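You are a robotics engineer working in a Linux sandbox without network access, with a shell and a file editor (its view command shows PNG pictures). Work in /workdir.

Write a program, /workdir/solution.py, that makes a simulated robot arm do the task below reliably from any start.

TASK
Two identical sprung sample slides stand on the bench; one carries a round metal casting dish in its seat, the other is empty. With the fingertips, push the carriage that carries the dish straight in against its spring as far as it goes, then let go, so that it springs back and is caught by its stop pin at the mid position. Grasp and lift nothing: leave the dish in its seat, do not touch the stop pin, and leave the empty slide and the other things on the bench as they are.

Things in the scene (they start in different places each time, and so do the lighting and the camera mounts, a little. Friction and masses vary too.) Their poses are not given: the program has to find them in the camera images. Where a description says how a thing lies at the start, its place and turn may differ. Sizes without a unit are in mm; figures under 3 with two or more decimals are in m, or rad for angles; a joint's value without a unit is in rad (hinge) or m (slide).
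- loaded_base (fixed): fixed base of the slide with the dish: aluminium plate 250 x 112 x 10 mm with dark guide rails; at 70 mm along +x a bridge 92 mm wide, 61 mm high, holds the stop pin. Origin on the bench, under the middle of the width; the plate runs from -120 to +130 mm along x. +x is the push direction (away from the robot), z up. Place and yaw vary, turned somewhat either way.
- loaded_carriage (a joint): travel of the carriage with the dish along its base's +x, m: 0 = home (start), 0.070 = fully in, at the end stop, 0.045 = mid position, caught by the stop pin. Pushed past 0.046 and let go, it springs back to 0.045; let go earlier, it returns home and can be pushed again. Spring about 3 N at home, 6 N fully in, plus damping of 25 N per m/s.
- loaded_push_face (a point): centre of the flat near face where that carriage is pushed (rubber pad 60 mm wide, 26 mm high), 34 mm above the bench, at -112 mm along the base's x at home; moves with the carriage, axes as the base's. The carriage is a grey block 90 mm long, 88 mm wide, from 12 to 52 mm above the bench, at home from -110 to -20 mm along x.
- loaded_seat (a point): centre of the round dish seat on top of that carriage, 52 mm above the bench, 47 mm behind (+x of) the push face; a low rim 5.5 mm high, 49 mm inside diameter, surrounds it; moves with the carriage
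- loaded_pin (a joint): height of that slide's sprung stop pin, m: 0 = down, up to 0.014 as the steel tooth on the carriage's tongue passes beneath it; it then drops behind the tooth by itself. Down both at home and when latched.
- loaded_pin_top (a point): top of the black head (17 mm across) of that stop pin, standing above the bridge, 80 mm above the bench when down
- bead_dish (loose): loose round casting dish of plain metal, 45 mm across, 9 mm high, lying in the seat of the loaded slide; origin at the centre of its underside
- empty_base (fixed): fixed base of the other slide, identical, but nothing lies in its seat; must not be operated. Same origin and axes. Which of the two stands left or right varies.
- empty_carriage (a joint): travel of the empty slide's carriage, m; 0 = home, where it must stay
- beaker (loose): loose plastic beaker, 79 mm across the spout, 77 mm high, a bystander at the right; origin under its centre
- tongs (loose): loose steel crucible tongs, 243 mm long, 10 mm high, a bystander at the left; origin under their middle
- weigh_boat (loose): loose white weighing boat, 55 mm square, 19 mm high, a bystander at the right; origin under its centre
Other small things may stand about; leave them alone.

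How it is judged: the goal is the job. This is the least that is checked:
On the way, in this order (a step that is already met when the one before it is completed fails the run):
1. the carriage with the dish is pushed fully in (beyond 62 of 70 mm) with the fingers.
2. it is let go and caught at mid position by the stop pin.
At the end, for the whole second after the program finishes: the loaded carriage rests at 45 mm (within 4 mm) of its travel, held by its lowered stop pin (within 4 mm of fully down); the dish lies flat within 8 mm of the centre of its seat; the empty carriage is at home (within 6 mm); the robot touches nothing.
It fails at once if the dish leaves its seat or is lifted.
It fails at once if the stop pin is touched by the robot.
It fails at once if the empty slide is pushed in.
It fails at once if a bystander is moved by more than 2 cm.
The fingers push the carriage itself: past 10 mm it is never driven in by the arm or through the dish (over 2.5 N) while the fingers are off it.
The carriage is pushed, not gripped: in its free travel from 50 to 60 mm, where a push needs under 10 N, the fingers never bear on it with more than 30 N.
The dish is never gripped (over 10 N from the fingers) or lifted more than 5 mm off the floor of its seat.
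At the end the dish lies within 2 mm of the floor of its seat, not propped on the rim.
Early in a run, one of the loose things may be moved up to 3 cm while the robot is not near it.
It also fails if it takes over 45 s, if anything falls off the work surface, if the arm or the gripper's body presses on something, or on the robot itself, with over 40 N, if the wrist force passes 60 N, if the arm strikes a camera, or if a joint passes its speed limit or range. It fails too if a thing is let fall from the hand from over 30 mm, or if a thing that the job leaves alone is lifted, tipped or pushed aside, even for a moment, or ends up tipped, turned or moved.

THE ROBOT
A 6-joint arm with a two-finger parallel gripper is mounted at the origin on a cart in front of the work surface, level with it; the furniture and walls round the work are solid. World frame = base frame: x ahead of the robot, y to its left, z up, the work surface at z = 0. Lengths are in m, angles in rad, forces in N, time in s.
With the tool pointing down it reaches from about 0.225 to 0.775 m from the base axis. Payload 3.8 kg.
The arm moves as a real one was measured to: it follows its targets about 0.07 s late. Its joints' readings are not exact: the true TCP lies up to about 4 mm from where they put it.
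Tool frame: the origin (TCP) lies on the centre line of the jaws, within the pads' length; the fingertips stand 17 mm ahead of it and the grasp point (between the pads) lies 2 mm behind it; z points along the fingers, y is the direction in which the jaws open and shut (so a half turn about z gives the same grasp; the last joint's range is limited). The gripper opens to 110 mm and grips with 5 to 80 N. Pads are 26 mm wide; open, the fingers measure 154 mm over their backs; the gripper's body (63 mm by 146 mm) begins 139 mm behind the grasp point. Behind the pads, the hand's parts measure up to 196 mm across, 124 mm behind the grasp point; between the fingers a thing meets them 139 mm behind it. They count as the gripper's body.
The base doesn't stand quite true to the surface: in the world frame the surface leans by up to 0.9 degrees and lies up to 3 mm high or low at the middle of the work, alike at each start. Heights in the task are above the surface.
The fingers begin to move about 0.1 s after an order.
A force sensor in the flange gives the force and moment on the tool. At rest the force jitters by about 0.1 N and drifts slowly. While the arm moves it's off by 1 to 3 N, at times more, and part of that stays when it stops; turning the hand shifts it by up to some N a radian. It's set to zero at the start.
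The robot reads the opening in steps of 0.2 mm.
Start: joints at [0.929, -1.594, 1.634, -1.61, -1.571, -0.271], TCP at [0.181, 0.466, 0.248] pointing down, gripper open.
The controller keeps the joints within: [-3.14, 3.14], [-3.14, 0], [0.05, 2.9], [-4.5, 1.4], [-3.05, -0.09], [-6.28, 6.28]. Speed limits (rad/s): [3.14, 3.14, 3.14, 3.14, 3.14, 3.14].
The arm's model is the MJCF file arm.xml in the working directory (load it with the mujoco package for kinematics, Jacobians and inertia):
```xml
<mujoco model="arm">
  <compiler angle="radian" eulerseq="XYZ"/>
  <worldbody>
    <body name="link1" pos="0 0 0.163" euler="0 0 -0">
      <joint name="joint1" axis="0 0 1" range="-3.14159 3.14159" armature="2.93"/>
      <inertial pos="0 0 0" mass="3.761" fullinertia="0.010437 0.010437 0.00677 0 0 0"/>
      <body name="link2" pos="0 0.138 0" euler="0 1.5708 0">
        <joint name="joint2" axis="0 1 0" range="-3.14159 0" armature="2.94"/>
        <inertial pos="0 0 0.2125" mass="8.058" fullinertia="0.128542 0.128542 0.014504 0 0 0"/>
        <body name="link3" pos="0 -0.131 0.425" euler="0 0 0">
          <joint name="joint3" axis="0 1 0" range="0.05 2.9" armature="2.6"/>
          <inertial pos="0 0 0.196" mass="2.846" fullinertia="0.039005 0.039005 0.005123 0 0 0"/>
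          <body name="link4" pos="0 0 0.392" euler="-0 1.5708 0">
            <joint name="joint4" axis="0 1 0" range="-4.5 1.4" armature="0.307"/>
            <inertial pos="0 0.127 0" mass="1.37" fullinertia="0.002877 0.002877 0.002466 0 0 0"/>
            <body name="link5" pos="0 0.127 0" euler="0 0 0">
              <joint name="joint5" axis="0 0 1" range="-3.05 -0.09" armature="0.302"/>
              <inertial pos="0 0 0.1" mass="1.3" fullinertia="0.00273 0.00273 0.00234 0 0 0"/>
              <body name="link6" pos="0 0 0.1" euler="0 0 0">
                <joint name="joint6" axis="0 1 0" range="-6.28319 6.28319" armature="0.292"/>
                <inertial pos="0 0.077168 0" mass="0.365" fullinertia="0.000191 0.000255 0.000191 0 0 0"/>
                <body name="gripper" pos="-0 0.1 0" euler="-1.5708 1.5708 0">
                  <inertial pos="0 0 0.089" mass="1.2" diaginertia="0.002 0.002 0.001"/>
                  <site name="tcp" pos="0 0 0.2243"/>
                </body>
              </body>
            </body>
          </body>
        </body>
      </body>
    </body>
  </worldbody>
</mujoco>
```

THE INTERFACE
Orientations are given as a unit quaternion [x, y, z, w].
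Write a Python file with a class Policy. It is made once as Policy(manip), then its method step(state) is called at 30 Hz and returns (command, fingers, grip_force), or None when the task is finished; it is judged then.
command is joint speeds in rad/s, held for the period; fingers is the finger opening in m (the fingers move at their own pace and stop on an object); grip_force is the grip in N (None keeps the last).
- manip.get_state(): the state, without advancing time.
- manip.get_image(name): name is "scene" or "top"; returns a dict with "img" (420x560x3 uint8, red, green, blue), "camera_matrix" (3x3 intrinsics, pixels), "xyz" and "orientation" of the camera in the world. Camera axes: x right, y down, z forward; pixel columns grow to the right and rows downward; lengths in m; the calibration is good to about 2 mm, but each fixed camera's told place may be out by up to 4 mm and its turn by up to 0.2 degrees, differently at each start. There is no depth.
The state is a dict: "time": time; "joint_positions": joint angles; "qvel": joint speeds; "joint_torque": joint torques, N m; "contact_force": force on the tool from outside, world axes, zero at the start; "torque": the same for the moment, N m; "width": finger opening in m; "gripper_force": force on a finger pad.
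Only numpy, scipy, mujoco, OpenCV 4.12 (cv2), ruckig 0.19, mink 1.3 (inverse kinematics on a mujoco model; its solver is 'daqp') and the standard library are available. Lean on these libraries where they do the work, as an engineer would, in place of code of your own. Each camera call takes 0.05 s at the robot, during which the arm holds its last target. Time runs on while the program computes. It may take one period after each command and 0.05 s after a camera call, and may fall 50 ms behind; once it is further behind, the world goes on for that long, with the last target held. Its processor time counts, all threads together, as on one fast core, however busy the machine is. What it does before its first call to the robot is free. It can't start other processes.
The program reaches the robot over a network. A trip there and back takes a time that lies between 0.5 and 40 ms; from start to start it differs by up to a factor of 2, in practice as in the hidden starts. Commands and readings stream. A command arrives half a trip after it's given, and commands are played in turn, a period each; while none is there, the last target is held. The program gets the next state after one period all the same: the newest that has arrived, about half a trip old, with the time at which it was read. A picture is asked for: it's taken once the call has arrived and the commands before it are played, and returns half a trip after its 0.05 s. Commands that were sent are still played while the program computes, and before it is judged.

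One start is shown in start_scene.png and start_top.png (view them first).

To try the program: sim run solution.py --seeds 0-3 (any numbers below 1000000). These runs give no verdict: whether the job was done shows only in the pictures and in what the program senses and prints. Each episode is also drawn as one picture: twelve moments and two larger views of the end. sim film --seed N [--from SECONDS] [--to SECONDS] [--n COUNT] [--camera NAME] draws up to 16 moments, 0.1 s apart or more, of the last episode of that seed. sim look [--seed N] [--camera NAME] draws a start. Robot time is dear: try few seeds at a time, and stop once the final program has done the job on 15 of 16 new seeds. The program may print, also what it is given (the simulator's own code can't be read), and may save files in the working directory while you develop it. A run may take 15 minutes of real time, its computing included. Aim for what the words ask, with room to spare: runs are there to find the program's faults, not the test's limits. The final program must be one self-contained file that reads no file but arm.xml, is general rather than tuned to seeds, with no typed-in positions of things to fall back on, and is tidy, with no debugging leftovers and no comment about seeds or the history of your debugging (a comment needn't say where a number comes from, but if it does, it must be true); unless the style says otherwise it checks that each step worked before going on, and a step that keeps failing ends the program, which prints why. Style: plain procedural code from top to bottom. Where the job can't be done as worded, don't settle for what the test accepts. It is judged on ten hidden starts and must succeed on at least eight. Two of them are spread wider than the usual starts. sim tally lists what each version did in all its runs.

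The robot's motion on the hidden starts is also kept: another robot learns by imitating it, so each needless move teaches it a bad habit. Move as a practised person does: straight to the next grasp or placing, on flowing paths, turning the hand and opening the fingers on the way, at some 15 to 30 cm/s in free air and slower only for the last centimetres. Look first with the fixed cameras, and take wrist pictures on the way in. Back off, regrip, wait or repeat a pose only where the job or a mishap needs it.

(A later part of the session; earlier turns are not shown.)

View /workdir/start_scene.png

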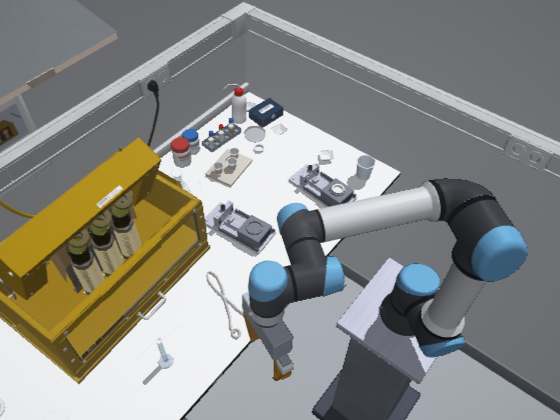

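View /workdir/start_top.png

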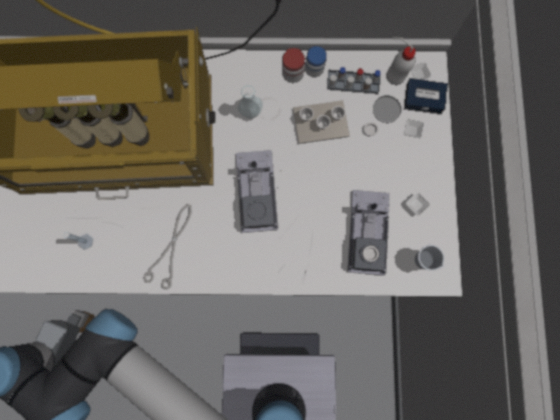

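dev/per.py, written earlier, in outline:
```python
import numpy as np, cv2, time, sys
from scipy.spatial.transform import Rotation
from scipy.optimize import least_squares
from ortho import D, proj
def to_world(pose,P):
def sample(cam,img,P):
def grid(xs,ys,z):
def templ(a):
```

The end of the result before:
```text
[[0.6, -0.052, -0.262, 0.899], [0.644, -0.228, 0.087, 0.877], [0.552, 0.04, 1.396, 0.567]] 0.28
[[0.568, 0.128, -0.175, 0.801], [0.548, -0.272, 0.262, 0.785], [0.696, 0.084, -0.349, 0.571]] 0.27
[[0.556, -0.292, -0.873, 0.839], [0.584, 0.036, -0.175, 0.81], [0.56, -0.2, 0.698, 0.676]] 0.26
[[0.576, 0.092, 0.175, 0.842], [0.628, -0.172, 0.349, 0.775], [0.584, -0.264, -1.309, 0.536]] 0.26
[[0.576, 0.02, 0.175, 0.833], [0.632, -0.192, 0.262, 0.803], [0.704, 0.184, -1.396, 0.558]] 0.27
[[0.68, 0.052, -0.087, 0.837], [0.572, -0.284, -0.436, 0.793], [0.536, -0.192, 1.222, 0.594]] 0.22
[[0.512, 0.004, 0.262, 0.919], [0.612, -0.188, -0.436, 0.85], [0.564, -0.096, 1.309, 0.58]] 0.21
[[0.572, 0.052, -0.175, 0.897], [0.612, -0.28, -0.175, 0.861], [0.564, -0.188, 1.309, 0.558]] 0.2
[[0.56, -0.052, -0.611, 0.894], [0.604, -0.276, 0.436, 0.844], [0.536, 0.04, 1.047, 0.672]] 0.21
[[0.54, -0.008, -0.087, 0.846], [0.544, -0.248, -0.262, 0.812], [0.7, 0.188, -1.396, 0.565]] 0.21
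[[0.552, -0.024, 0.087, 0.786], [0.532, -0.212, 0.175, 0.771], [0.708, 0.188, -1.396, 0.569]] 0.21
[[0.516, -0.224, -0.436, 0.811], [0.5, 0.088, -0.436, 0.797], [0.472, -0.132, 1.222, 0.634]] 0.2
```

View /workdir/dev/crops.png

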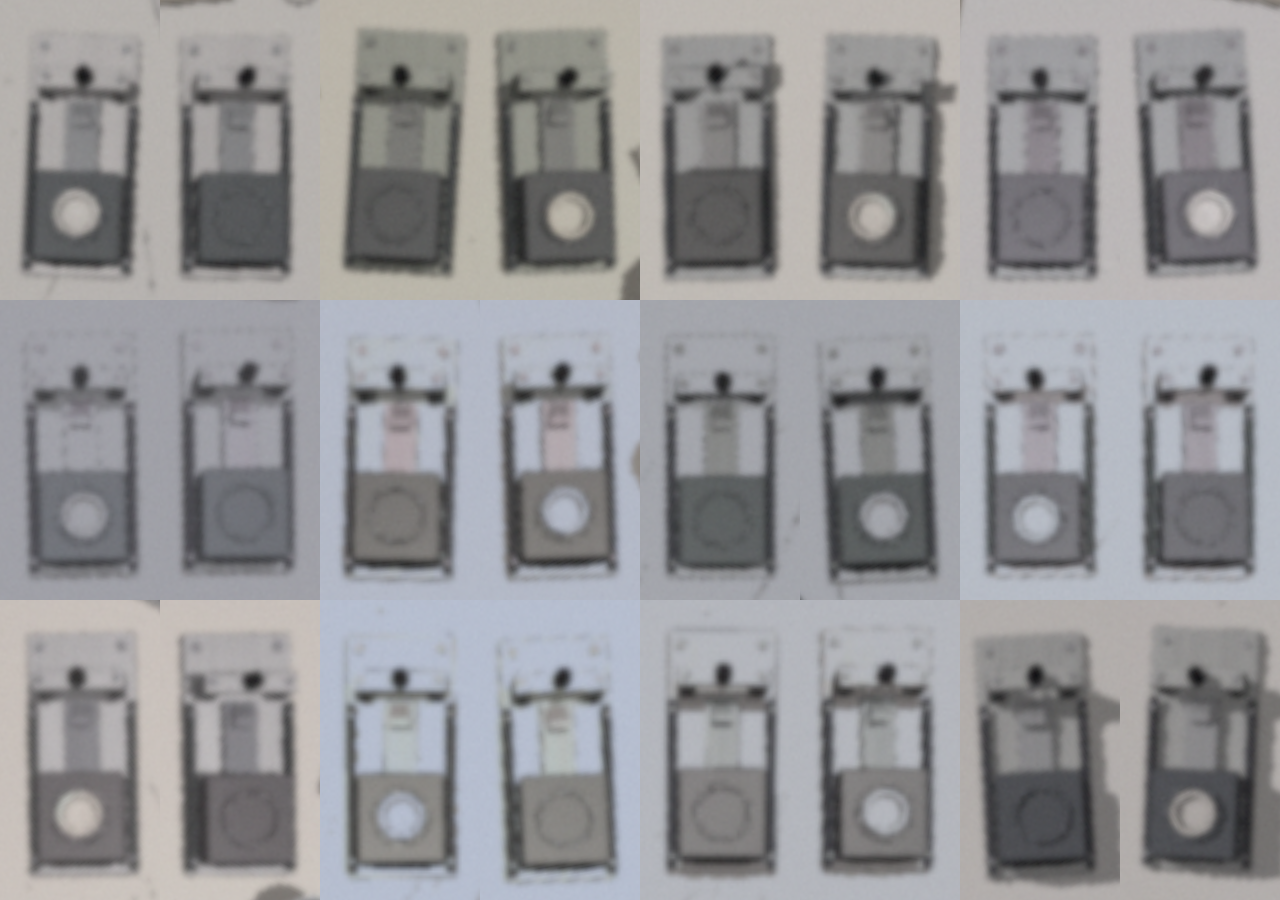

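```bash
cd /workdir; cat > dev/fit.py <<'E'
import sys; sys.path.insert(0,'dev')
from per import *
def box(x0,x1,y0,y1,z0,z1):
    o=np.array([[x0,y0],[x1,y0],[x1,y1],[x0,y1]]); return o,z0,z1
def cyl(x,r,z0,z1):
    a=np.linspace(0,2*np.pi,16,endpoint=False); return np.c_[x+r*np.cos(a),r*np.sin(a)],z0,z1
G=np.array([-.118,.052,.045,.053,.02,.016,.055,.03,.06,.08])
def parts(g,travel=0):
    r0,r1,ry0,ry1,rz,tw,t1,tz,b0,b1=g
    return [(box(-.12,.13,-.056,.056,0,.01),1,1),(box(r0,r1,ry0,ry1,.01,rz),2,2),(box(r0,r1,-ry1,-ry0,.01,rz),2,2),
      (box(-.02+travel,t1+travel,-tw,tw,tz-.004,tz),3,3),
      (box(-.11+travel,-.02+travel,-.044,.044,.012,.052),4,5),(cyl(-.065+travel,.0225,.052,.059),6,6),
      (box(b0,b1,-.046,.046,.01,.061),7,8),(cyl(.07,.0085,.066,.08),9,9)]
SS=3
def fit(cam,pose,g=G,free=True,out=False):
    c=proj(cam,to_world(pose,[[x,y,z] for x in(-.135,.14) for y in(-.07,.07) for z in (0,.06)]))
    lo=np.floor(c.min(0)).astype(int); hi=np.ceil(c.max(0)).astype(int); w,h=hi-lo
    m=np.zeros((h,w),np.uint8); cv2.fillConvexPoly(m,cv2.convexHull((c-lo).astype(np.int32)),1); m=m>0
    I=cam['img'][lo[1]:hi[1],lo[0]:hi[0]].astype(np.float32)[m]
    def res(p,g=g):
        L=np.zeros((h*SS,w*SS),np.uint8)
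        for (o,z0,z1),side,top in parts(g):
            n=len(o); P=np.r_[np.c_[o,np.full(n,z0)],np.c_[o,np.full(n,z1)]]
            uv=np.round(((proj(cam,to_world(p,P))-lo+.5)*SS-.5)*16).astype(np.int32)
            cv2.fillConvexPoly(L,cv2.convexHull(uv),side,shift=4); cv2.fillConvexPoly(L,uv[n:],top,shift=4)
        B=np.array([cv2.GaussianBlur(cv2.resize((L==k).astype(np.float32),(w,h),interpolation=cv2.INTER_AREA),(0,0),.9)[m] for k in range(10)]).T
        col=np.linalg.solve(B.T@B+1e-3*np.eye(10),B.T@I)
        if out:
            V=np.zeros((h,w,3),np.uint8); V[m]=np.clip(B@col,0,255); return V,cam['img'][lo[1]:hi[1],lo[0]:hi[0]],col,1-np.var(B@col-I,0).sum()/np.var(I,0).sum()
        return (B@col-I).ravel()
    if not free: return res
    p=np.array(pose[:3],float); st=np.diag([.001,.001,.012])
    for it in range(8):
        r=res(p); J=np.array([(res(p+s)-res(p-s))/2 for s in st]).T
        d=-np.linalg.lstsq(J,r,rcond=None)[0]; p+=d@st
        if abs(d).max()<.15: break
    return p,it
if __name__=='__main__':
    C=np.load('dev/coarse.npy').reshape(-1,4); cams=[d['top'][0] for d in D for _ in(0,1)]
    g=G.copy(); P=C[:,:3]
    for k in range(4):
        P=[fit(c,p,g)[0] for c,p in zip(cams,P)]
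        fs=[fit(c,p,g,False) for c,p in zip(cams,P)]
        F=lambda g:np.concatenate([f(p,g) for f,p in zip(fs,P)])
        for _ in range(2):
            r=F(g); J=np.array([(F(g+s)-F(g-s))/2 for s in np.eye(10)*.001]).T
            g=g-np.clip(np.linalg.lstsq(J,r,rcond=None)[0],-4,4)*.001
        print(np.round(g*1000,1),r.std())
    rows=[]
    for i,(c,p0) in enumerate(zip(cams,C)):
        t=time.process_time(); p,it=fit(c,p0,g); t=time.process_time()-t
        V,I,col,r2=fit(c,p,g,False,True)(p)
        print(i//2,p.round(4),it,round(t,2),round(r2,3),(col[6].mean()/col[5].mean()).round(2),col.mean(1).round())
        T_=np.zeros((240,110,3),np.uint8);T_[:V.shape[0],:V.shape[1]]=V[:,:110];T_[120:120+V.shape[0],:V.shape[1]]=I[:,:110];rows.append(T_)
    cv2.imwrite('dev/crops.png',cv2.resize(np.vstack([np.hstack(rows[i:i+8]) for i in range(0,24,8)])[...,::-1],None,fx=2,fy=2,interpolation=cv2.INTER_CUBIC))
E
OMP_NUM_THREADS=1 python3 dev/fit.py
python3 - <<'E'
import mujoco,numpy as np
m=mujoco.MjModel.from_xml_path('/workdir/arm.xml');d=mujoco.MjData(m);d.qpos[:]=[0.929, -1.594, 1.634, -1.61, -1.571, -0.271];mujoco.mj_forward(m,d);print(d.site_xpos,d.site_xmat.reshape(3,3).round(3))
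E
```

View /workdir/dev/crops.png

```text
[-116.7   55.1   46.3   55.3   19.6   17.9   55.8   22.    60.3   78.4] 10.222700836881728
[-116.1   56.1   46.2   55.5   18.3   17.6   56.6   15.4   60.5   77.9] 10.095224640871063
[-116.    56.7   46.2   55.7   16.6   17.6   57.1   14.6   60.6   78. ] 10.086630161306712
[-115.8   56.8   46.1   55.7   15.8   17.5   58.    11.8   60.6   78. ] 10.073852475462122
0 [ 0.5999 -0.0528 -0.3087] 2 0.03 0.949 1.9 [177. 168.  67. 130.  50.  89. 168.  88. 161.  44.]
0 [ 0.6422 -0.2313  0.0868] 2 0.02 0.979 1.02 [178. 164.  76. 125.  48.  85.  87.  79. 158.  46.]
1 [ 0.567   0.1293 -0.2319] 3 0.04 0.969 1.05 [179. 135.  78. 114.  18.  85.  90.  52. 133.  33.]
1 [ 0.5474 -0.277   0.3016] 4 0.06 0.923 1.88 [175. 138.  55. 114.  32.  87. 163.  49. 139.  35.]
2 [ 0.5574 -0.2918 -0.86  ] 2 0.04 0.926 1.05 [181. 145.  55. 121.  54.  87.  91. 107. 139.  42.]
2 [ 0.5823  0.0395 -0.2054] 5 0.05 0.853 1.72 [176. 150.  50. 120.  21.  94. 162.  75. 143.  43.]
3 [0.5736 0.0908 0.1724] 2 0.02 0.952 1.05 [183. 160.  75. 133.  41. 113. 118.  77. 155.  56.]
3 [ 0.6298 -0.1751  0.4031] 3 0.05 0.958 1.66 [183. 156.  70. 127.  44. 109. 180.  72. 150.  47.]
4 [0.5746 0.0183 0.1969] 2 0.02 0.921 1.36 [162. 156.  84. 153.  40. 111. 151.  88. 155.  63.]
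4 [ 0.6342 -0.1961  0.2723] 3 0.03 0.935 1.04 [162. 156.  81. 149.  51. 109. 113.  86. 152.  62.]
5 [ 0.6799  0.0547 -0.1056] 2 0.02 0.94 1.03 [187. 182.  82. 160.  46. 114. 117.  87. 179.  61.]
5 [ 0.5731 -0.2862 -0.402 ] 3 0.04 0.929 1.46 [186. 181.  74. 159.  35. 118. 171.  82. 180.  55.]
6 [0.5075 0.0009 0.2632] 3 0.03 0.96 1.04 [166. 162.  72. 128. -11.  92.  96.  67. 157.  47.]
6 [ 0.6095 -0.1862 -0.3895] 3 0.04 0.955 1.73 [166. 161.  70. 124.  31.  88. 152.  57. 158.  45.]
7 [ 0.5702  0.0554 -0.1673] 3 0.03 0.945 1.54 [189. 185.  88. 157.  30. 113. 174. 100. 181.  52.]
7 [ 0.61   -0.2846 -0.1724] 3 0.03 0.956 1.03 [188. 185.  85. 151.  52. 108. 112.  97. 181.  50.]
8 [ 0.5598 -0.0505 -0.5958] 2 0.03 0.963 1.64 [193. 173.  89. 132.  46. 110. 180.  91. 168.  60.]
8 [ 0.6048 -0.285   0.4514] 4 0.05 0.951 1.04 [192. 170.  71. 126.  53. 103. 107. 112. 166.  55.]
9 [ 0.5377 -0.0082 -0.0793] 2 0.02 0.939 1.35 [192. 190.  85. 177.  36. 132. 178.  99. 187.  60.]
9 [ 0.5402 -0.2491 -0.2243] 2 0.03 0.952 1.02 [192. 189.  83. 172.  45. 128. 131. 101. 188.  58.]
10 [ 0.5511 -0.0263  0.0855] 4 0.04 0.859 1.1 [182. 170.  77. 154.   1. 118. 130.  68. 165.  52.]
10 [ 0.5319 -0.2153  0.1799] 2 0.03 0.882 1.42 [182. 171.  72. 145.  18. 118. 167.  60. 165.  48.]
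11 [ 0.5121 -0.2231 -0.3838] 5 0.06 0.815 1.11 [159. 130.  57. 120.  54.  71.  78.  75. 126.  44.]
11 [ 0.4995  0.0897 -0.4842] 4 0.05 0.814 1.89 [162. 132.  55. 119.  -0.  76. 144.  55. 132.  37.]
[[0.180998   0.46592319 0.24782812]] [[-0.362 -0.932 -0.   ]
 [-0.932  0.362 -0.001]
 [ 0.001  0.    -1.   ]]
```

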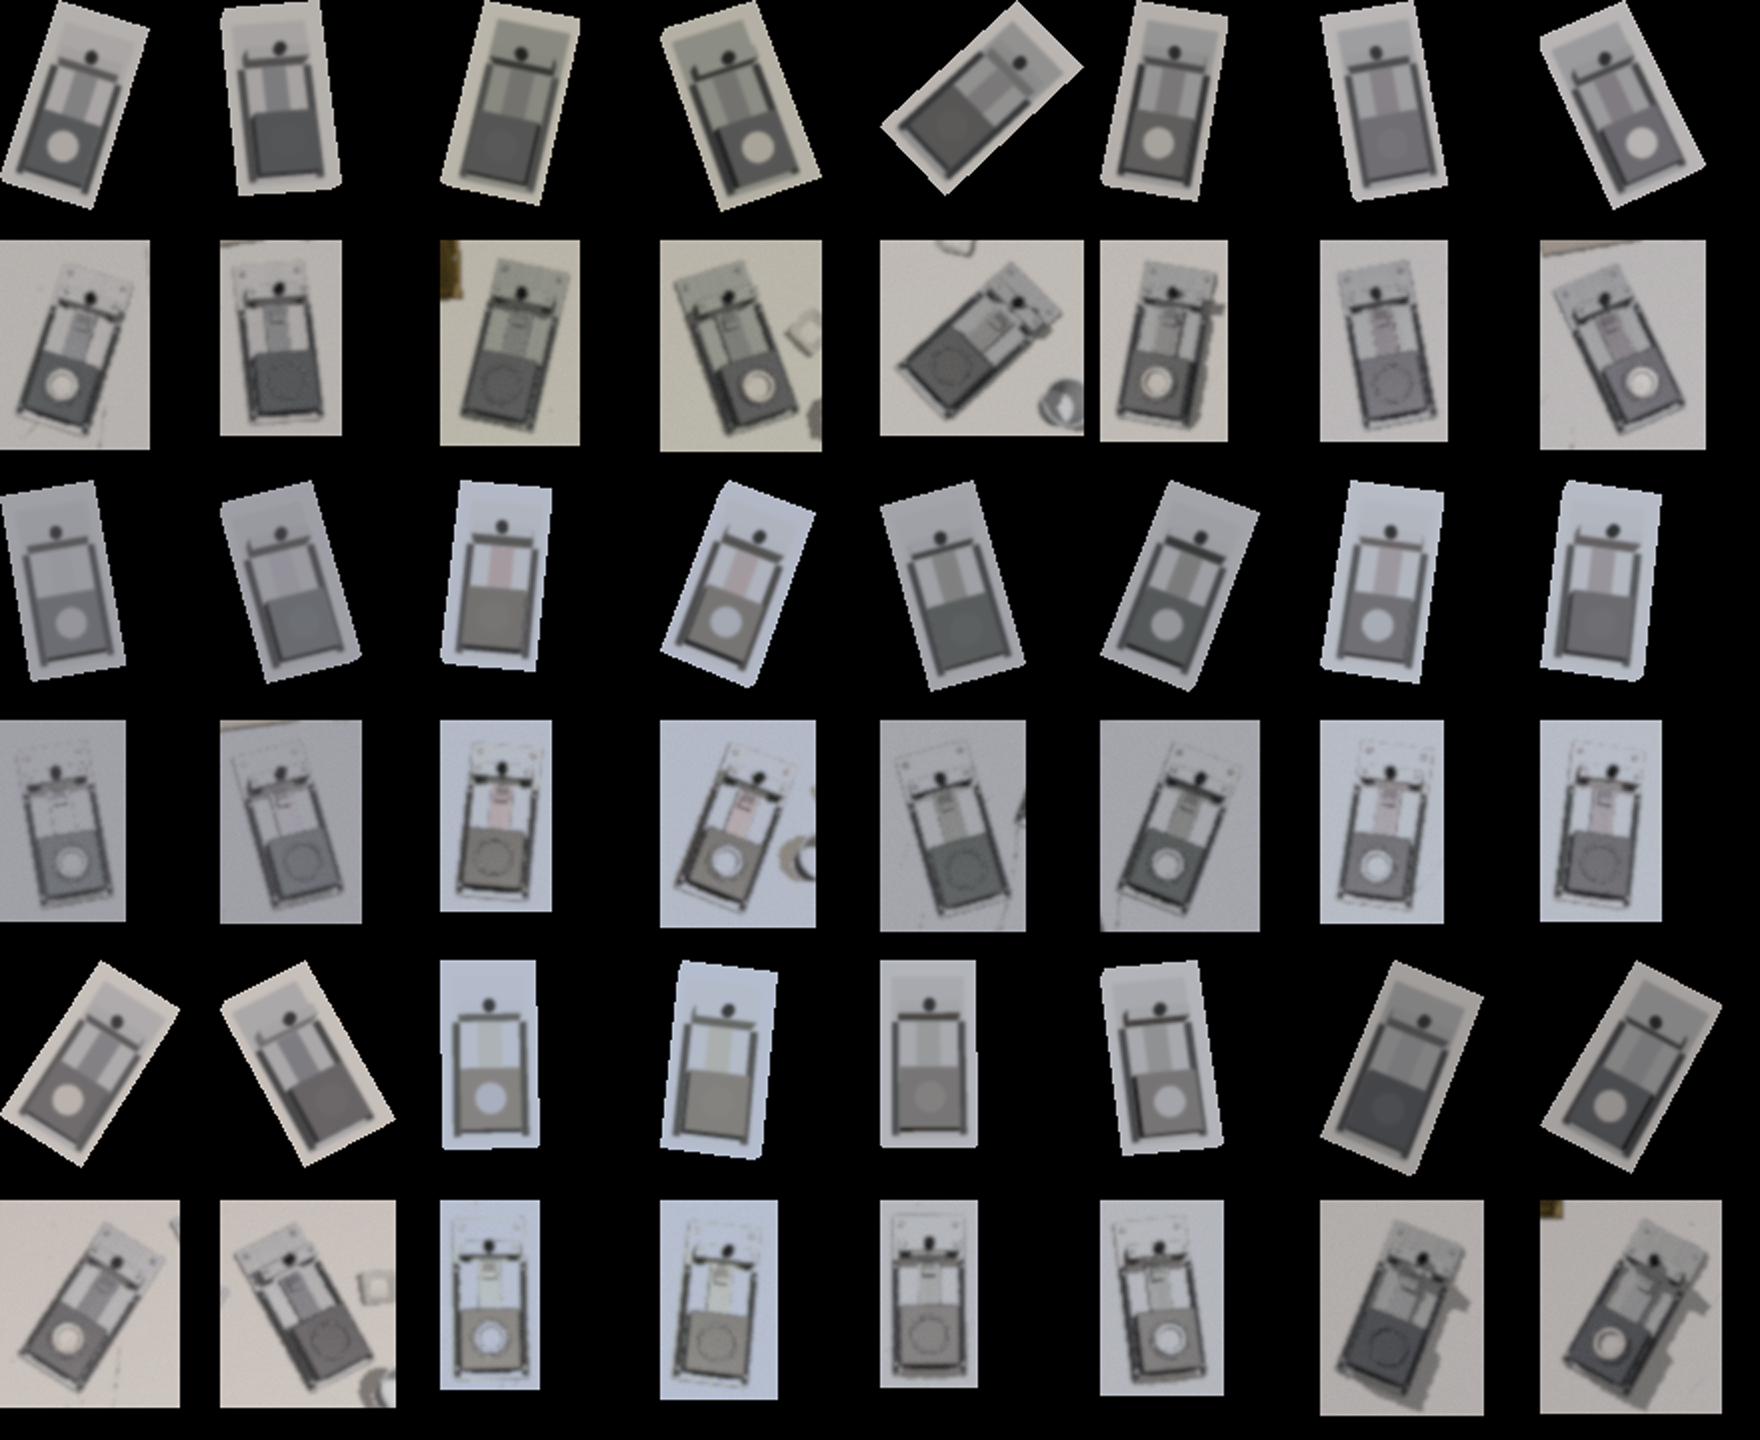

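```bash
cd /workdir; cat > solution.py <<'E'
"""Push the slide that carries the dish fully in, then let its stop pin catch it.

The top camera finds both slides and tells which one holds the dish. The shut
fingertips sweep down in front of that carriage, push until the wrist feels the
end stop, ease back and lift away. A second picture confirms the result.

A slide's pose is (x, y, yaw) in the world; "slide frame" is its base's frame.
"""
from types import SimpleNamespace

import cv2
import mink
import mujoco
import numpy as np
import ruckig
from scipy.interpolate import BSpline
from scipy.spatial.transform import Rotation, Slerp

DT = 1 / 30

# The slide, in the slide frame.
FACE_X = -0.112
SEAT_X = -0.065
FULL_TRAVEL = 0.070
MID_TRAVEL = 0.045

# Vision.
CELL = 0.004                    # cell size of the overhead search map
SEARCH_X = np.arange(0.20, 0.94, CELL)
SEARCH_Y = np.arange(-0.62, 0.50, CELL)
SEARCH_YAWS = np.radians(np.arange(-80, 81, 5))
TEMPLATE_HALF = 34              # cells
SUPERSAMPLE = 3
MIN_FIT = 0.65                  # share of the picture's variance a slide must explain
MIN_DISH_CONTRAST = 0.15
(BENCH, PLATE, RAIL, TONGUE, CARRIAGE_SIDE, CARRIAGE_TOP, SEAT,
 BRIDGE_SIDE, BRIDGE_TOP, PIN) = SURFACES = range(10)

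# The hand. It leans forward so that only the fingertips' front edge meets the pad.
LEAN = np.radians(15)
TIP_EDGE = np.array([-0.013, 0.0, 0.017])   # that edge, in the tool frame
GRIP_FORCE = 15.0

# The motion.
PUSH_Z = 0.033
CRUISE_Z = 0.16
STANDOFF = 0.015                # the straight push begins this far before the pad
STOP_WINDOW = 0.014             # how far the end stop may be from where it was seen
CRUISE_SPEED = 0.30
DESCENT_SPEED = 0.16
PUSH_SPEED = 0.07
FEEL_SPEED = 0.018
RELEASE_SPEED = 0.07
MAX_ACCELERATION = 0.8
MAX_JERK = 6.0
MAX_JOINT_SPEED = 2.0
STOP_FORCE = 6.0                # rise over the spring's force that marks the end stop
BUMP_FORCE = 20.0               # force that means something is in the way
ATTEMPTS = 3


class Failure(Exception):
    """A step did not work and the job cannot go on."""


# ------------------------------------------------------------------ geometry

def to_world(pose, points):
    x, y, yaw = pose
    c, s = np.cos(yaw), np.sin(yaw)
    return np.asarray(points) @ np.array([[c, s, 0], [-s, c, 0], [0, 0, 1]]) + [x, y, 0]


def to_pixels(picture, points):
    axes = Rotation.from_quat(picture["orientation"]).as_matrix()
    rays = (points - np.asarray(picture["xyz"])) @ axes @ np.transpose(picture["camera_matrix"])
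    return rays[..., :2] / rays[..., 2:]


def level_grid(xs, ys, z):
    x, y = np.meshgrid(xs, ys, indexing="ij")
    return np.dstack([x, y, np.full_like(x, z)])


def prism(outline, z0, z1):
    """Corners of an upright prism: the bottom ring, then the top ring."""
    return np.array([[x, y, z] for z in (z0, z1) for x, y in outline])


def box(x0, x1, y0, y1, z0, z1):
    return prism([(x0, y0), (x1, y0), (x1, y1), (x0, y1)], z0, z1)


def cylinder(x, radius, z0, z1):
    angles = np.linspace(0, 2 * np.pi, 16, endpoint=False)
    return prism(np.c_[x + radius * np.cos(angles), radius * np.sin(angles)], z0, z1)


def slide_parts(travel):
    """The slide as (corners, side surface, top surface), in drawing order."""
    shift = [travel, 0, 0]
    return [
        (box(-0.120, 0.130, -0.056, 0.056, 0.000, 0.010), PLATE, PLATE),
        (box(-0.116, 0.057, 0.046, 0.055, 0.010, 0.017), RAIL, RAIL),
        (box(-0.116, 0.057, -0.055, -0.046, 0.010, 0.017), RAIL, RAIL),
        (box(-0.020, 0.057, -0.017, 0.017, 0.012, 0.018) + shift, TONGUE, TONGUE),
        (box(-0.110, -0.020, -0.044, 0.044, 0.012, 0.052) + shift, CARRIAGE_SIDE, CARRIAGE_TOP),
        (cylinder(SEAT_X, 0.0225, 0.052, 0.059) + shift, SEAT, SEAT),
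        (box(0.061, 0.079, -0.046, 0.046, 0.010, 0.061), BRIDGE_SIDE, BRIDGE_TOP),
        (cylinder(0.070, 0.0085, 0.066, 0.080), PIN, PIN),
    ]


# -------------------------------------------------------------------- vision

def slide_template(yaw):
    """Rough overhead look of a slide, and a mask that leaves out its seat."""
    cells = np.arange(-TEMPLATE_HALF, TEMPLATE_HALF + 1) * CELL
    local = to_world((0, 0, -yaw), level_grid(cells, cells, 0))
    x, y = local[..., 0], np.abs(local[..., 1])
    shade = np.ones(x.shape, np.float32)
    shade[(x > -0.020) & (x < 0.055) & (y < 0.016)] = 0.7                 # tongue
    shade[(x > -0.118) & (x < 0.050) & (y > 0.044) & (y < 0.054)] = 0.3   # rails
    shade[(x > -0.115) & (x < -0.020) & (y < 0.044)] = 0.45               # carriage
    shade[(x > 0.050) & (x < 0.058) & (y < 0.046)] = 0.5                  # bridge
    shade[np.hypot(x - 0.074, y) < 0.009] = 0.0                           # pin
    mask = (x > -0.135) & (x < 0.110) & (y < 0.068) & (np.hypot(x - SEAT_X, y) > 0.027)
    return cv2.GaussianBlur(shade, (0, 0), 1), mask.astype(np.float32)


def rough_poses(picture, count):
    """The places on the bench that look most like a slide, best first."""
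    grey = cv2.cvtColor(picture["img"], cv2.COLOR_RGB2GRAY).astype(np.float32)
    pixels = to_pixels(picture, level_grid(SEARCH_X, SEARCH_Y, 0.04)).astype(np.float32)
    overhead = cv2.remap(grey, pixels, None, cv2.INTER_LINEAR, borderMode=cv2.BORDER_REPLICATE)
    scores = np.array([cv2.matchTemplate(overhead, shade, cv2.TM_CCOEFF_NORMED, mask=mask)
                       for shade, mask in map(slide_template, SEARCH_YAWS)])
    scores[~np.isfinite(scores)] = -1
    apart = round(0.09 / CELL)
    for _ in range(count):
        k, i, j = np.unravel_index(scores.argmax(), scores.shape)
        scores[:, max(i - apart, 0):i + apart + 1, max(j - apart, 0):j + apart + 1] = -1
        yield np.array([SEARCH_X[i + TEMPLATE_HALF], SEARCH_Y[j + TEMPLATE_HALF], SEARCH_YAWS[k]])


def cut_patch(picture, pose, from_x):
    """The pixels that show a slide from from_x on to its far end."""
    corners = to_pixels(picture, to_world(pose, box(from_x, 0.140, -0.07, 0.07, 0, 0.06)))
    inside = np.zeros(picture["img"].shape[:2], np.uint8)
    cv2.fillConvexPoly(inside, cv2.convexHull(corners.astype(np.int32)), 1)
    u, v, width, height = cv2.boundingRect(inside)
    return SimpleNamespace(picture=picture, corner=np.array([u, v]), size=(width, height),
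                           inside=inside[v:v + height, u:u + width] > 0,
                           colours=picture["img"][inside > 0].astype(np.float32))


def compare(patch, pose, travel):
    """Draw the slide with the best colour for each surface; return (errors, colours)."""
    drawing = np.full(np.multiply(patch.size[::-1], SUPERSAMPLE), BENCH, np.uint8)
    for corners, side, top in slide_parts(travel):
        pixels = to_pixels(patch.picture, to_world(pose, corners)) - patch.corner
        fixed_point = np.round(((pixels + 0.5) * SUPERSAMPLE - 0.5) * 16).astype(np.int32)
        cv2.fillConvexPoly(drawing, cv2.convexHull(fixed_point), side, shift=4)
        cv2.fillConvexPoly(drawing, fixed_point[len(corners) // 2:], top, shift=4)
    layers = (cv2.resize((drawing == surface).astype(np.float32), patch.size,
                         interpolation=cv2.INTER_AREA) for surface in SURFACES)
    cover = np.array([cv2.GaussianBlur(layer, (0, 0), 0.9)[patch.inside] for layer in layers])
    colours = np.linalg.solve(cover @ cover.T + 1e-3 * np.eye(len(cover)), cover @ patch.colours)
    return (cover.T @ colours - patch.colours).ravel(), colours


def describe(patch, pose, travel):
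    """How well a slide fits the patch, and how much its seat differs from its carriage."""
    errors, colours = compare(patch, pose, travel)
    seat, carriage = colours[SEAT].mean(), colours[CARRIAGE_TOP].mean()
    return SimpleNamespace(pose=pose, travel=travel,
                           fit=1 - np.mean(errors ** 2) / patch.colours.var(axis=0).mean(),
                           contrast=abs(seat - carriage) / max(carriage, 1.0))


def fit_slide(picture, pose):
    """Refine a rough pose by Gauss-Newton steps on the drawn slide."""
    patch = cut_patch(picture, pose, -0.135)
    nudges = np.diag([0.001, 0.001, 0.012])
    for _ in range(8):
        slopes = [(compare(patch, pose + nudge, 0)[0] - compare(patch, pose - nudge, 0)[0]) / 2
                  for nudge in nudges]
        step = np.linalg.lstsq(np.transpose(slopes), -compare(patch, pose, 0)[0], rcond=None)[0]
        pose = pose + step @ nudges
        if np.abs(step).max() < 0.15:
            break
    return describe(patch, pose, 0.0)


def find_loaded_slide(manip):
    """Find both slides and return the pose of the one whose seat holds the dish."""
    for _ in range(ATTEMPTS):
        picture = manip.get_image("top")
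        slides = []
        for pose in rough_poses(picture, 5):
            slide = fit_slide(picture, pose)
            if slide.fit > MIN_FIT:
                slides.append(slide)
            if len(slides) == 2:
                empty, loaded = sorted(slides, key=lambda found: found.contrast)
                if loaded.contrast > max(MIN_DISH_CONTRAST, 1.5 * empty.contrast):
                    return loaded.pose
                break
    raise Failure("could not find two slides with a dish in just one of them")


def inspect_slide(manip, pose):
    """Measure the carriage's travel from the part of the slide that the hand leaves in view."""
    patch = cut_patch(manip.get_image("top"), pose, -0.040)
    return max((describe(patch, pose, travel) for travel in np.arange(0, FULL_TRAVEL, 0.0015)),
               key=lambda slide: slide.fit)


# -------------------------------------------------------------------- motion

def make_arm():
    """The arm's commanded configuration, its IK, and the timing along the current path."""
    model = mujoco.MjModel.from_xml_path("arm.xml")
    speeds = {model.joint(i).name: MAX_JOINT_SPEED for i in range(model.njnt)}
    timing = ruckig.InputParameter(1)
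    timing.max_acceleration = [MAX_ACCELERATION]
    timing.max_jerk = [MAX_JERK]
    return SimpleNamespace(
        state=None, commanded=mink.Configuration(model), measured=mink.Configuration(model),
        task=mink.FrameTask("tcp", "site", position_cost=1.0, orientation_cost=0.3),
        limits=[mink.ConfigurationLimit(model), mink.VelocityLimit(model, speeds)],
        timer=ruckig.Ruckig(1, DT), timing=timing, path=None)


def tip_pose(configuration):
    """Position of the fingertips' front edge, and the tool's rotation."""
    tool = configuration.get_transform_frame_to_world("tcp", "site")
    rotation = Rotation.from_matrix(tool.rotation().as_matrix())
    return tool.translation() + rotation.apply(TIP_EDGE), rotation


def begin_path(arm, control_points, rotation, turn_share=1.0):
    """Lay a spline from the tip through a control polygon and return its length.

    The hand turns to the given rotation over the first turn_share of the way.
    """
    start, start_rotation = tip_pose(arm.commanded)
    polygon = np.vstack([start, control_points])
    degree = min(2, len(polygon) - 1)
    knots = np.r_[np.zeros(degree), np.linspace(0, 1, len(polygon) - degree + 1), np.ones(degree)]
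    points = BSpline(knots, polygon, degree)(np.linspace(0, 1, 1000))
    lengths = np.r_[0, np.cumsum(np.linalg.norm(np.diff(points, axis=0), axis=1))]
    arm.path = SimpleNamespace(points=points, lengths=lengths, turn_length=turn_share * lengths[-1],
                               turn=Slerp([0, 1], Rotation.concatenate([start_rotation, rotation])))
    arm.timing.current_position = [0.0]
    arm.timing.current_velocity = [0.0]
    arm.timing.current_acceleration = [0.0]
    return lengths[-1]


def speeds_towards(arm, distance):
    """Joint speeds that bring the tip to the given distance along the path in one period."""
    path = arm.path
    tip = np.array([np.interp(distance, path.lengths, axis) for axis in path.points.T])
    share = np.clip(distance / path.turn_length, 0, 1)
    rotation = path.turn(share * share * (3 - 2 * share))
    arm.task.set_target(mink.SE3.from_rotation_and_translation(
        mink.SO3.from_matrix(rotation.as_matrix()), tip - rotation.apply(TIP_EDGE)))
    speeds = mink.solve_ik(arm.commanded, [arm.task], DT, "daqp", damping=1e-8, limits=arm.limits)
    arm.commanded.integrate_inplace(speeds, DT)
    return speeds


def advance(arm, distance, top_speed, end_speed=0.0, until=lambda: False):
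    """Move along the path to a distance; return True if until() cut the move short."""
    arm.timing.target_position = [distance]
    arm.timing.target_velocity = [end_speed]
    arm.timing.max_velocity = [top_speed]
    sample = ruckig.OutputParameter(1)
    result = ruckig.Result.Working
    while result == ruckig.Result.Working:
        if until():
            return True
        result = arm.timer.update(arm.timing, sample)
        sample.pass_to_input(arm.timing)
        yield speeds_towards(arm, sample.new_position[0])
    return False


def force_since_now(arm):
    """A function that gives the change in the wrist force from this moment on."""
    tare = np.array(arm.state["contact_force"])
    return lambda: arm.state["contact_force"] - tare


# ------------------------------------------------------------------- the job

def push_rotation(pose):
    """Tool rotation with the fingers side by side, leaning along the push."""
    return Rotation.from_euler("ZY", [pose[2], np.pi - LEAN])


def push_in(arm, pose):
    """Sweep down in front of the pad and push; return the travel at which it met a stop."""
    ahead = to_world((0, 0, pose[2]), [1, 0, 0])
    push_x = FACE_X - STANDOFF
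    end_x = FACE_X + FULL_TRAVEL + STOP_WINDOW
    length = begin_path(arm, to_world(pose, [
        [push_x - 0.030, 0, CRUISE_Z], [push_x - 0.020, 0, PUSH_Z + 0.030],
        [push_x - 0.015, 0, PUSH_Z], [push_x + 0.015, 0, PUSH_Z], [end_x, 0, PUSH_Z],
    ]), push_rotation(pose), turn_share=0.7)
    push_start = length - (end_x - push_x)

    force = force_since_now(arm)

    def bumped():
        return np.linalg.norm(force()) > BUMP_FORCE

    if ((yield from advance(arm, push_start - 0.06, CRUISE_SPEED, DESCENT_SPEED, bumped))
            or (yield from advance(arm, push_start, DESCENT_SPEED, PUSH_SPEED, bumped))):
        raise Failure("the hand met something on its way to the slide")
    if arm.state["width"] > 0.01:
        raise Failure("the fingers did not shut")

    force = force_since_now(arm)
    if not (yield from advance(arm, length - 2 * STOP_WINDOW, PUSH_SPEED, FEEL_SPEED, bumped)):
        force = force_since_now(arm)
        yield from advance(arm, length, FEEL_SPEED, until=lambda: -force() @ ahead > STOP_FORCE)
    arm.measured.update(arm.state["joint_positions"])
    return (tip_pose(arm.measured)[0] - to_world(pose, [FACE_X, 0, 0])) @ ahead


def let_go(arm, pose, travel):
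    """Ease straight back until the pin has the carriage, then lift the hand clear."""
    clear_x = FACE_X + travel - (FULL_TRAVEL - MID_TRAVEL) - 0.008
    length = begin_path(arm, to_world(pose, [
        [clear_x + 0.010, 0, PUSH_Z], [clear_x - 0.020, 0, PUSH_Z], [clear_x - 0.045, 0, 0.10],
    ]), push_rotation(pose))
    yield from advance(arm, FACE_X + travel - clear_x, RELEASE_SPEED, RELEASE_SPEED)
    yield from advance(arm, length, DESCENT_SPEED)


def job(manip, arm):
    """The whole task, as a generator of joint speeds."""
    pose = find_loaded_slide(manip)
    arm.commanded.update(arm.state["joint_positions"])
    for _ in range(ATTEMPTS):
        travel = yield from push_in(arm, pose)
        yield from let_go(arm, pose, travel)
        slide = inspect_slide(manip, pose)
        print(travel, slide)
        return


class Policy:
    def __init__(self, manip):
        self.arm = make_arm()
        self.steps = job(manip, self.arm)

    def step(self, state):
        self.arm.state = state
        try:
            return next(self.steps), 0.0, GRIP_FORCE
        except StopIteration:
            return None
        except Failure as failure:
            print(f"Stopped: {failure}")
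            return None
E
cat > dev/tail.py <<'E'

import pickle as _pk, time as _t
_P=Policy
class _M:
    def __init__(s,m): s.m=m; s.pics=[]
    def get_image(s,n):
        p=s.m.get_image(n); s.pics.append(p); return p
class Policy(_P):
    def __init__(s,m):
        s.mm=_M(m); super().__init__(s.mm); s.log=[]
    def step(s,st):
        r=super().step(st)
        s.log.append((st,s.arm.commanded.q.copy()))
        if r is None:
            _pk.dump(dict(log=s.log,pics=s.mm.pics,scene=s.mm.m.get_image('scene')),open(f"dev/run_{_t.time():.3f}.pkl","wb"))
        return r
E
cat > dev/kin.py <<'E'
import sys; sys.path[:0]=['.','dev']
from solution import *
import solution as S
for pose in [(.6,-.05,-.3),(.5,.09,-.48),(.46,0,0),(.46,0,.8),(.46,0,-.8),(.7,-.3,.8),(.7,.15,-.8),(.5,-.33,-.8)]:
    arm=make_arm(); q=np.array([0.929,-1.594,1.634,-1.61,-1.571,-0.271]); arm.commanded.update(q)
    arm.state=dict(contact_force=np.zeros(3),width=0,joint_positions=q)
    V=[];P=[];Q=[]
    for v in push_in(arm,pose):
        V.append(v);P.append(tip_pose(arm.commanded)[0]);Q.append(arm.commanded.q.copy());arm.state['joint_positions']=Q[-1]
    V,P,Q=map(np.array,(V,P,Q)); L=to_world((0,0,-pose[2]),P-[pose[0],pose[1],0])
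    print(pose,len(V)/30,abs(V).max(0).round(2),abs(np.diff(V,axis=0)).max()*30,Q.min(0).round(2),Q.max(0).round(2),L[-1].round(4))
    if pose[0]==.6: print((L[::4]*1000).round().astype(int).tolist())
E
python3 dev/kin.py
```

```text
(0.6, -0.05, -0.3) 5.5 [0.71 0.48 0.54 0.74 0.16 0.57] 6.837369746661103 [-0.31 -2.03  1.63 -2.54 -1.62 -0.34] [ 0.93 -1.43  2.38 -1.61 -1.57  0.13] [-0.028  0.     0.033]
[[-552, 382, 231], [-549, 379, 230], [-536, 367, 228], [-513, 345, 224], [-485, 317, 218], [-457, 290, 213], [-428, 262, 207], [-400, 235, 201], [-371, 208, 195], [-343, 180, 189], [-314, 153, 182], [-286, 126, 174], [-258, 98, 167], [-229, 72, 158], [-201, 45, 147], [-174, 19, 134], [-152, 0, 113], [-149, 0, 87], [-147, 0, 66], [-144, 0, 45], [-133, 0, 34], [-123, 0, 33], [-114, 0, 33], [-104, 0, 33], [-95, 0, 33], [-86, 0, 33], [-76, 0, 33], [-67, 0, 33], [-58, 0, 33], [-55, 0, 33], [-53, 0, 33], [-50, 0, 33], [-48, 0, 33], [-46, 0, 33], [-43, 0, 33], [-41, 0, 33], [-38, 0, 33], [-36, 0, 33], [-34, 0, 33], [-31, 0, 33], [-29, 0, 33], [-28, 0, 33]]
(0.5, 0.09, -0.48) 4.866666666666666 [0.62 0.5  0.63 0.8  0.23 1.35] 7.326886343913343 [ 0.04 -1.95  1.63 -2.5  -1.74 -0.3 ] [ 0.93 -1.59  2.42 -1.61 -1.57  0.7 ] [-0.028 -0.     0.033]
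(0.46, 0, 0) 5.3 [1.47 0.74 0.69 0.93 0.31 1.01] 14.478268481702795 [-0.7  -2.5   1.63 -2.47 -1.58 -0.69] [ 0.93 -1.59  2.67 -1.61 -1.4  -0.21] [-0.028  0.     0.033]
(0.46, 0, 0.8) 5.666666666666667 [1.49 0.72 0.63 0.77 0.29 1.19] 7.795878040746429 [-0.98 -2.32  1.63 -2.24 -1.57 -1.78] [ 0.93 -1.59  2.41 -1.55 -1.31 -0.27] [-0.028  0.     0.033]
(0.46, 0, -0.8) 5.0 [0.71 0.53 0.63 0.78 0.27 1.6 ] 8.568790318506815 [-0.11 -1.98  1.63 -2.46 -1.79 -0.3 ] [ 0.93 -1.59  2.44 -1.61 -1.57  0.97] [-0.028 -0.     0.033]
(0.7, -0.3, 0.8) 6.866666666666666 [1.03 0.68 0.8  0.51 0.18 0.82] 16.01994887409142 [-0.93 -2.05  1.26 -1.96 -1.57 -1.74] [ 0.93 -0.94  2.08 -1.61 -1.31 -0.27] [-0.028  0.     0.033]
(0.7, 0.15, -0.8) 5.2 [0.5  0.45 0.32 0.55 0.27 1.61] 5.753628260605189 [ 0.17 -1.61  1.59 -2.24 -1.81 -0.31] [ 0.93 -1.07  1.75 -1.61 -1.57  1.15] [-0.028 -0.     0.033]
(0.5, -0.33, -0.8) 6.066666666666666 [0.92 0.66 0.58 0.76 0.15 0.56] 7.419320616129984 [-0.82 -2.26  1.63 -2.54 -1.65 -0.33] [ 0.93 -1.44  2.39 -1.61 -1.57  0.2 ] [-0.028  0.     0.033]
```

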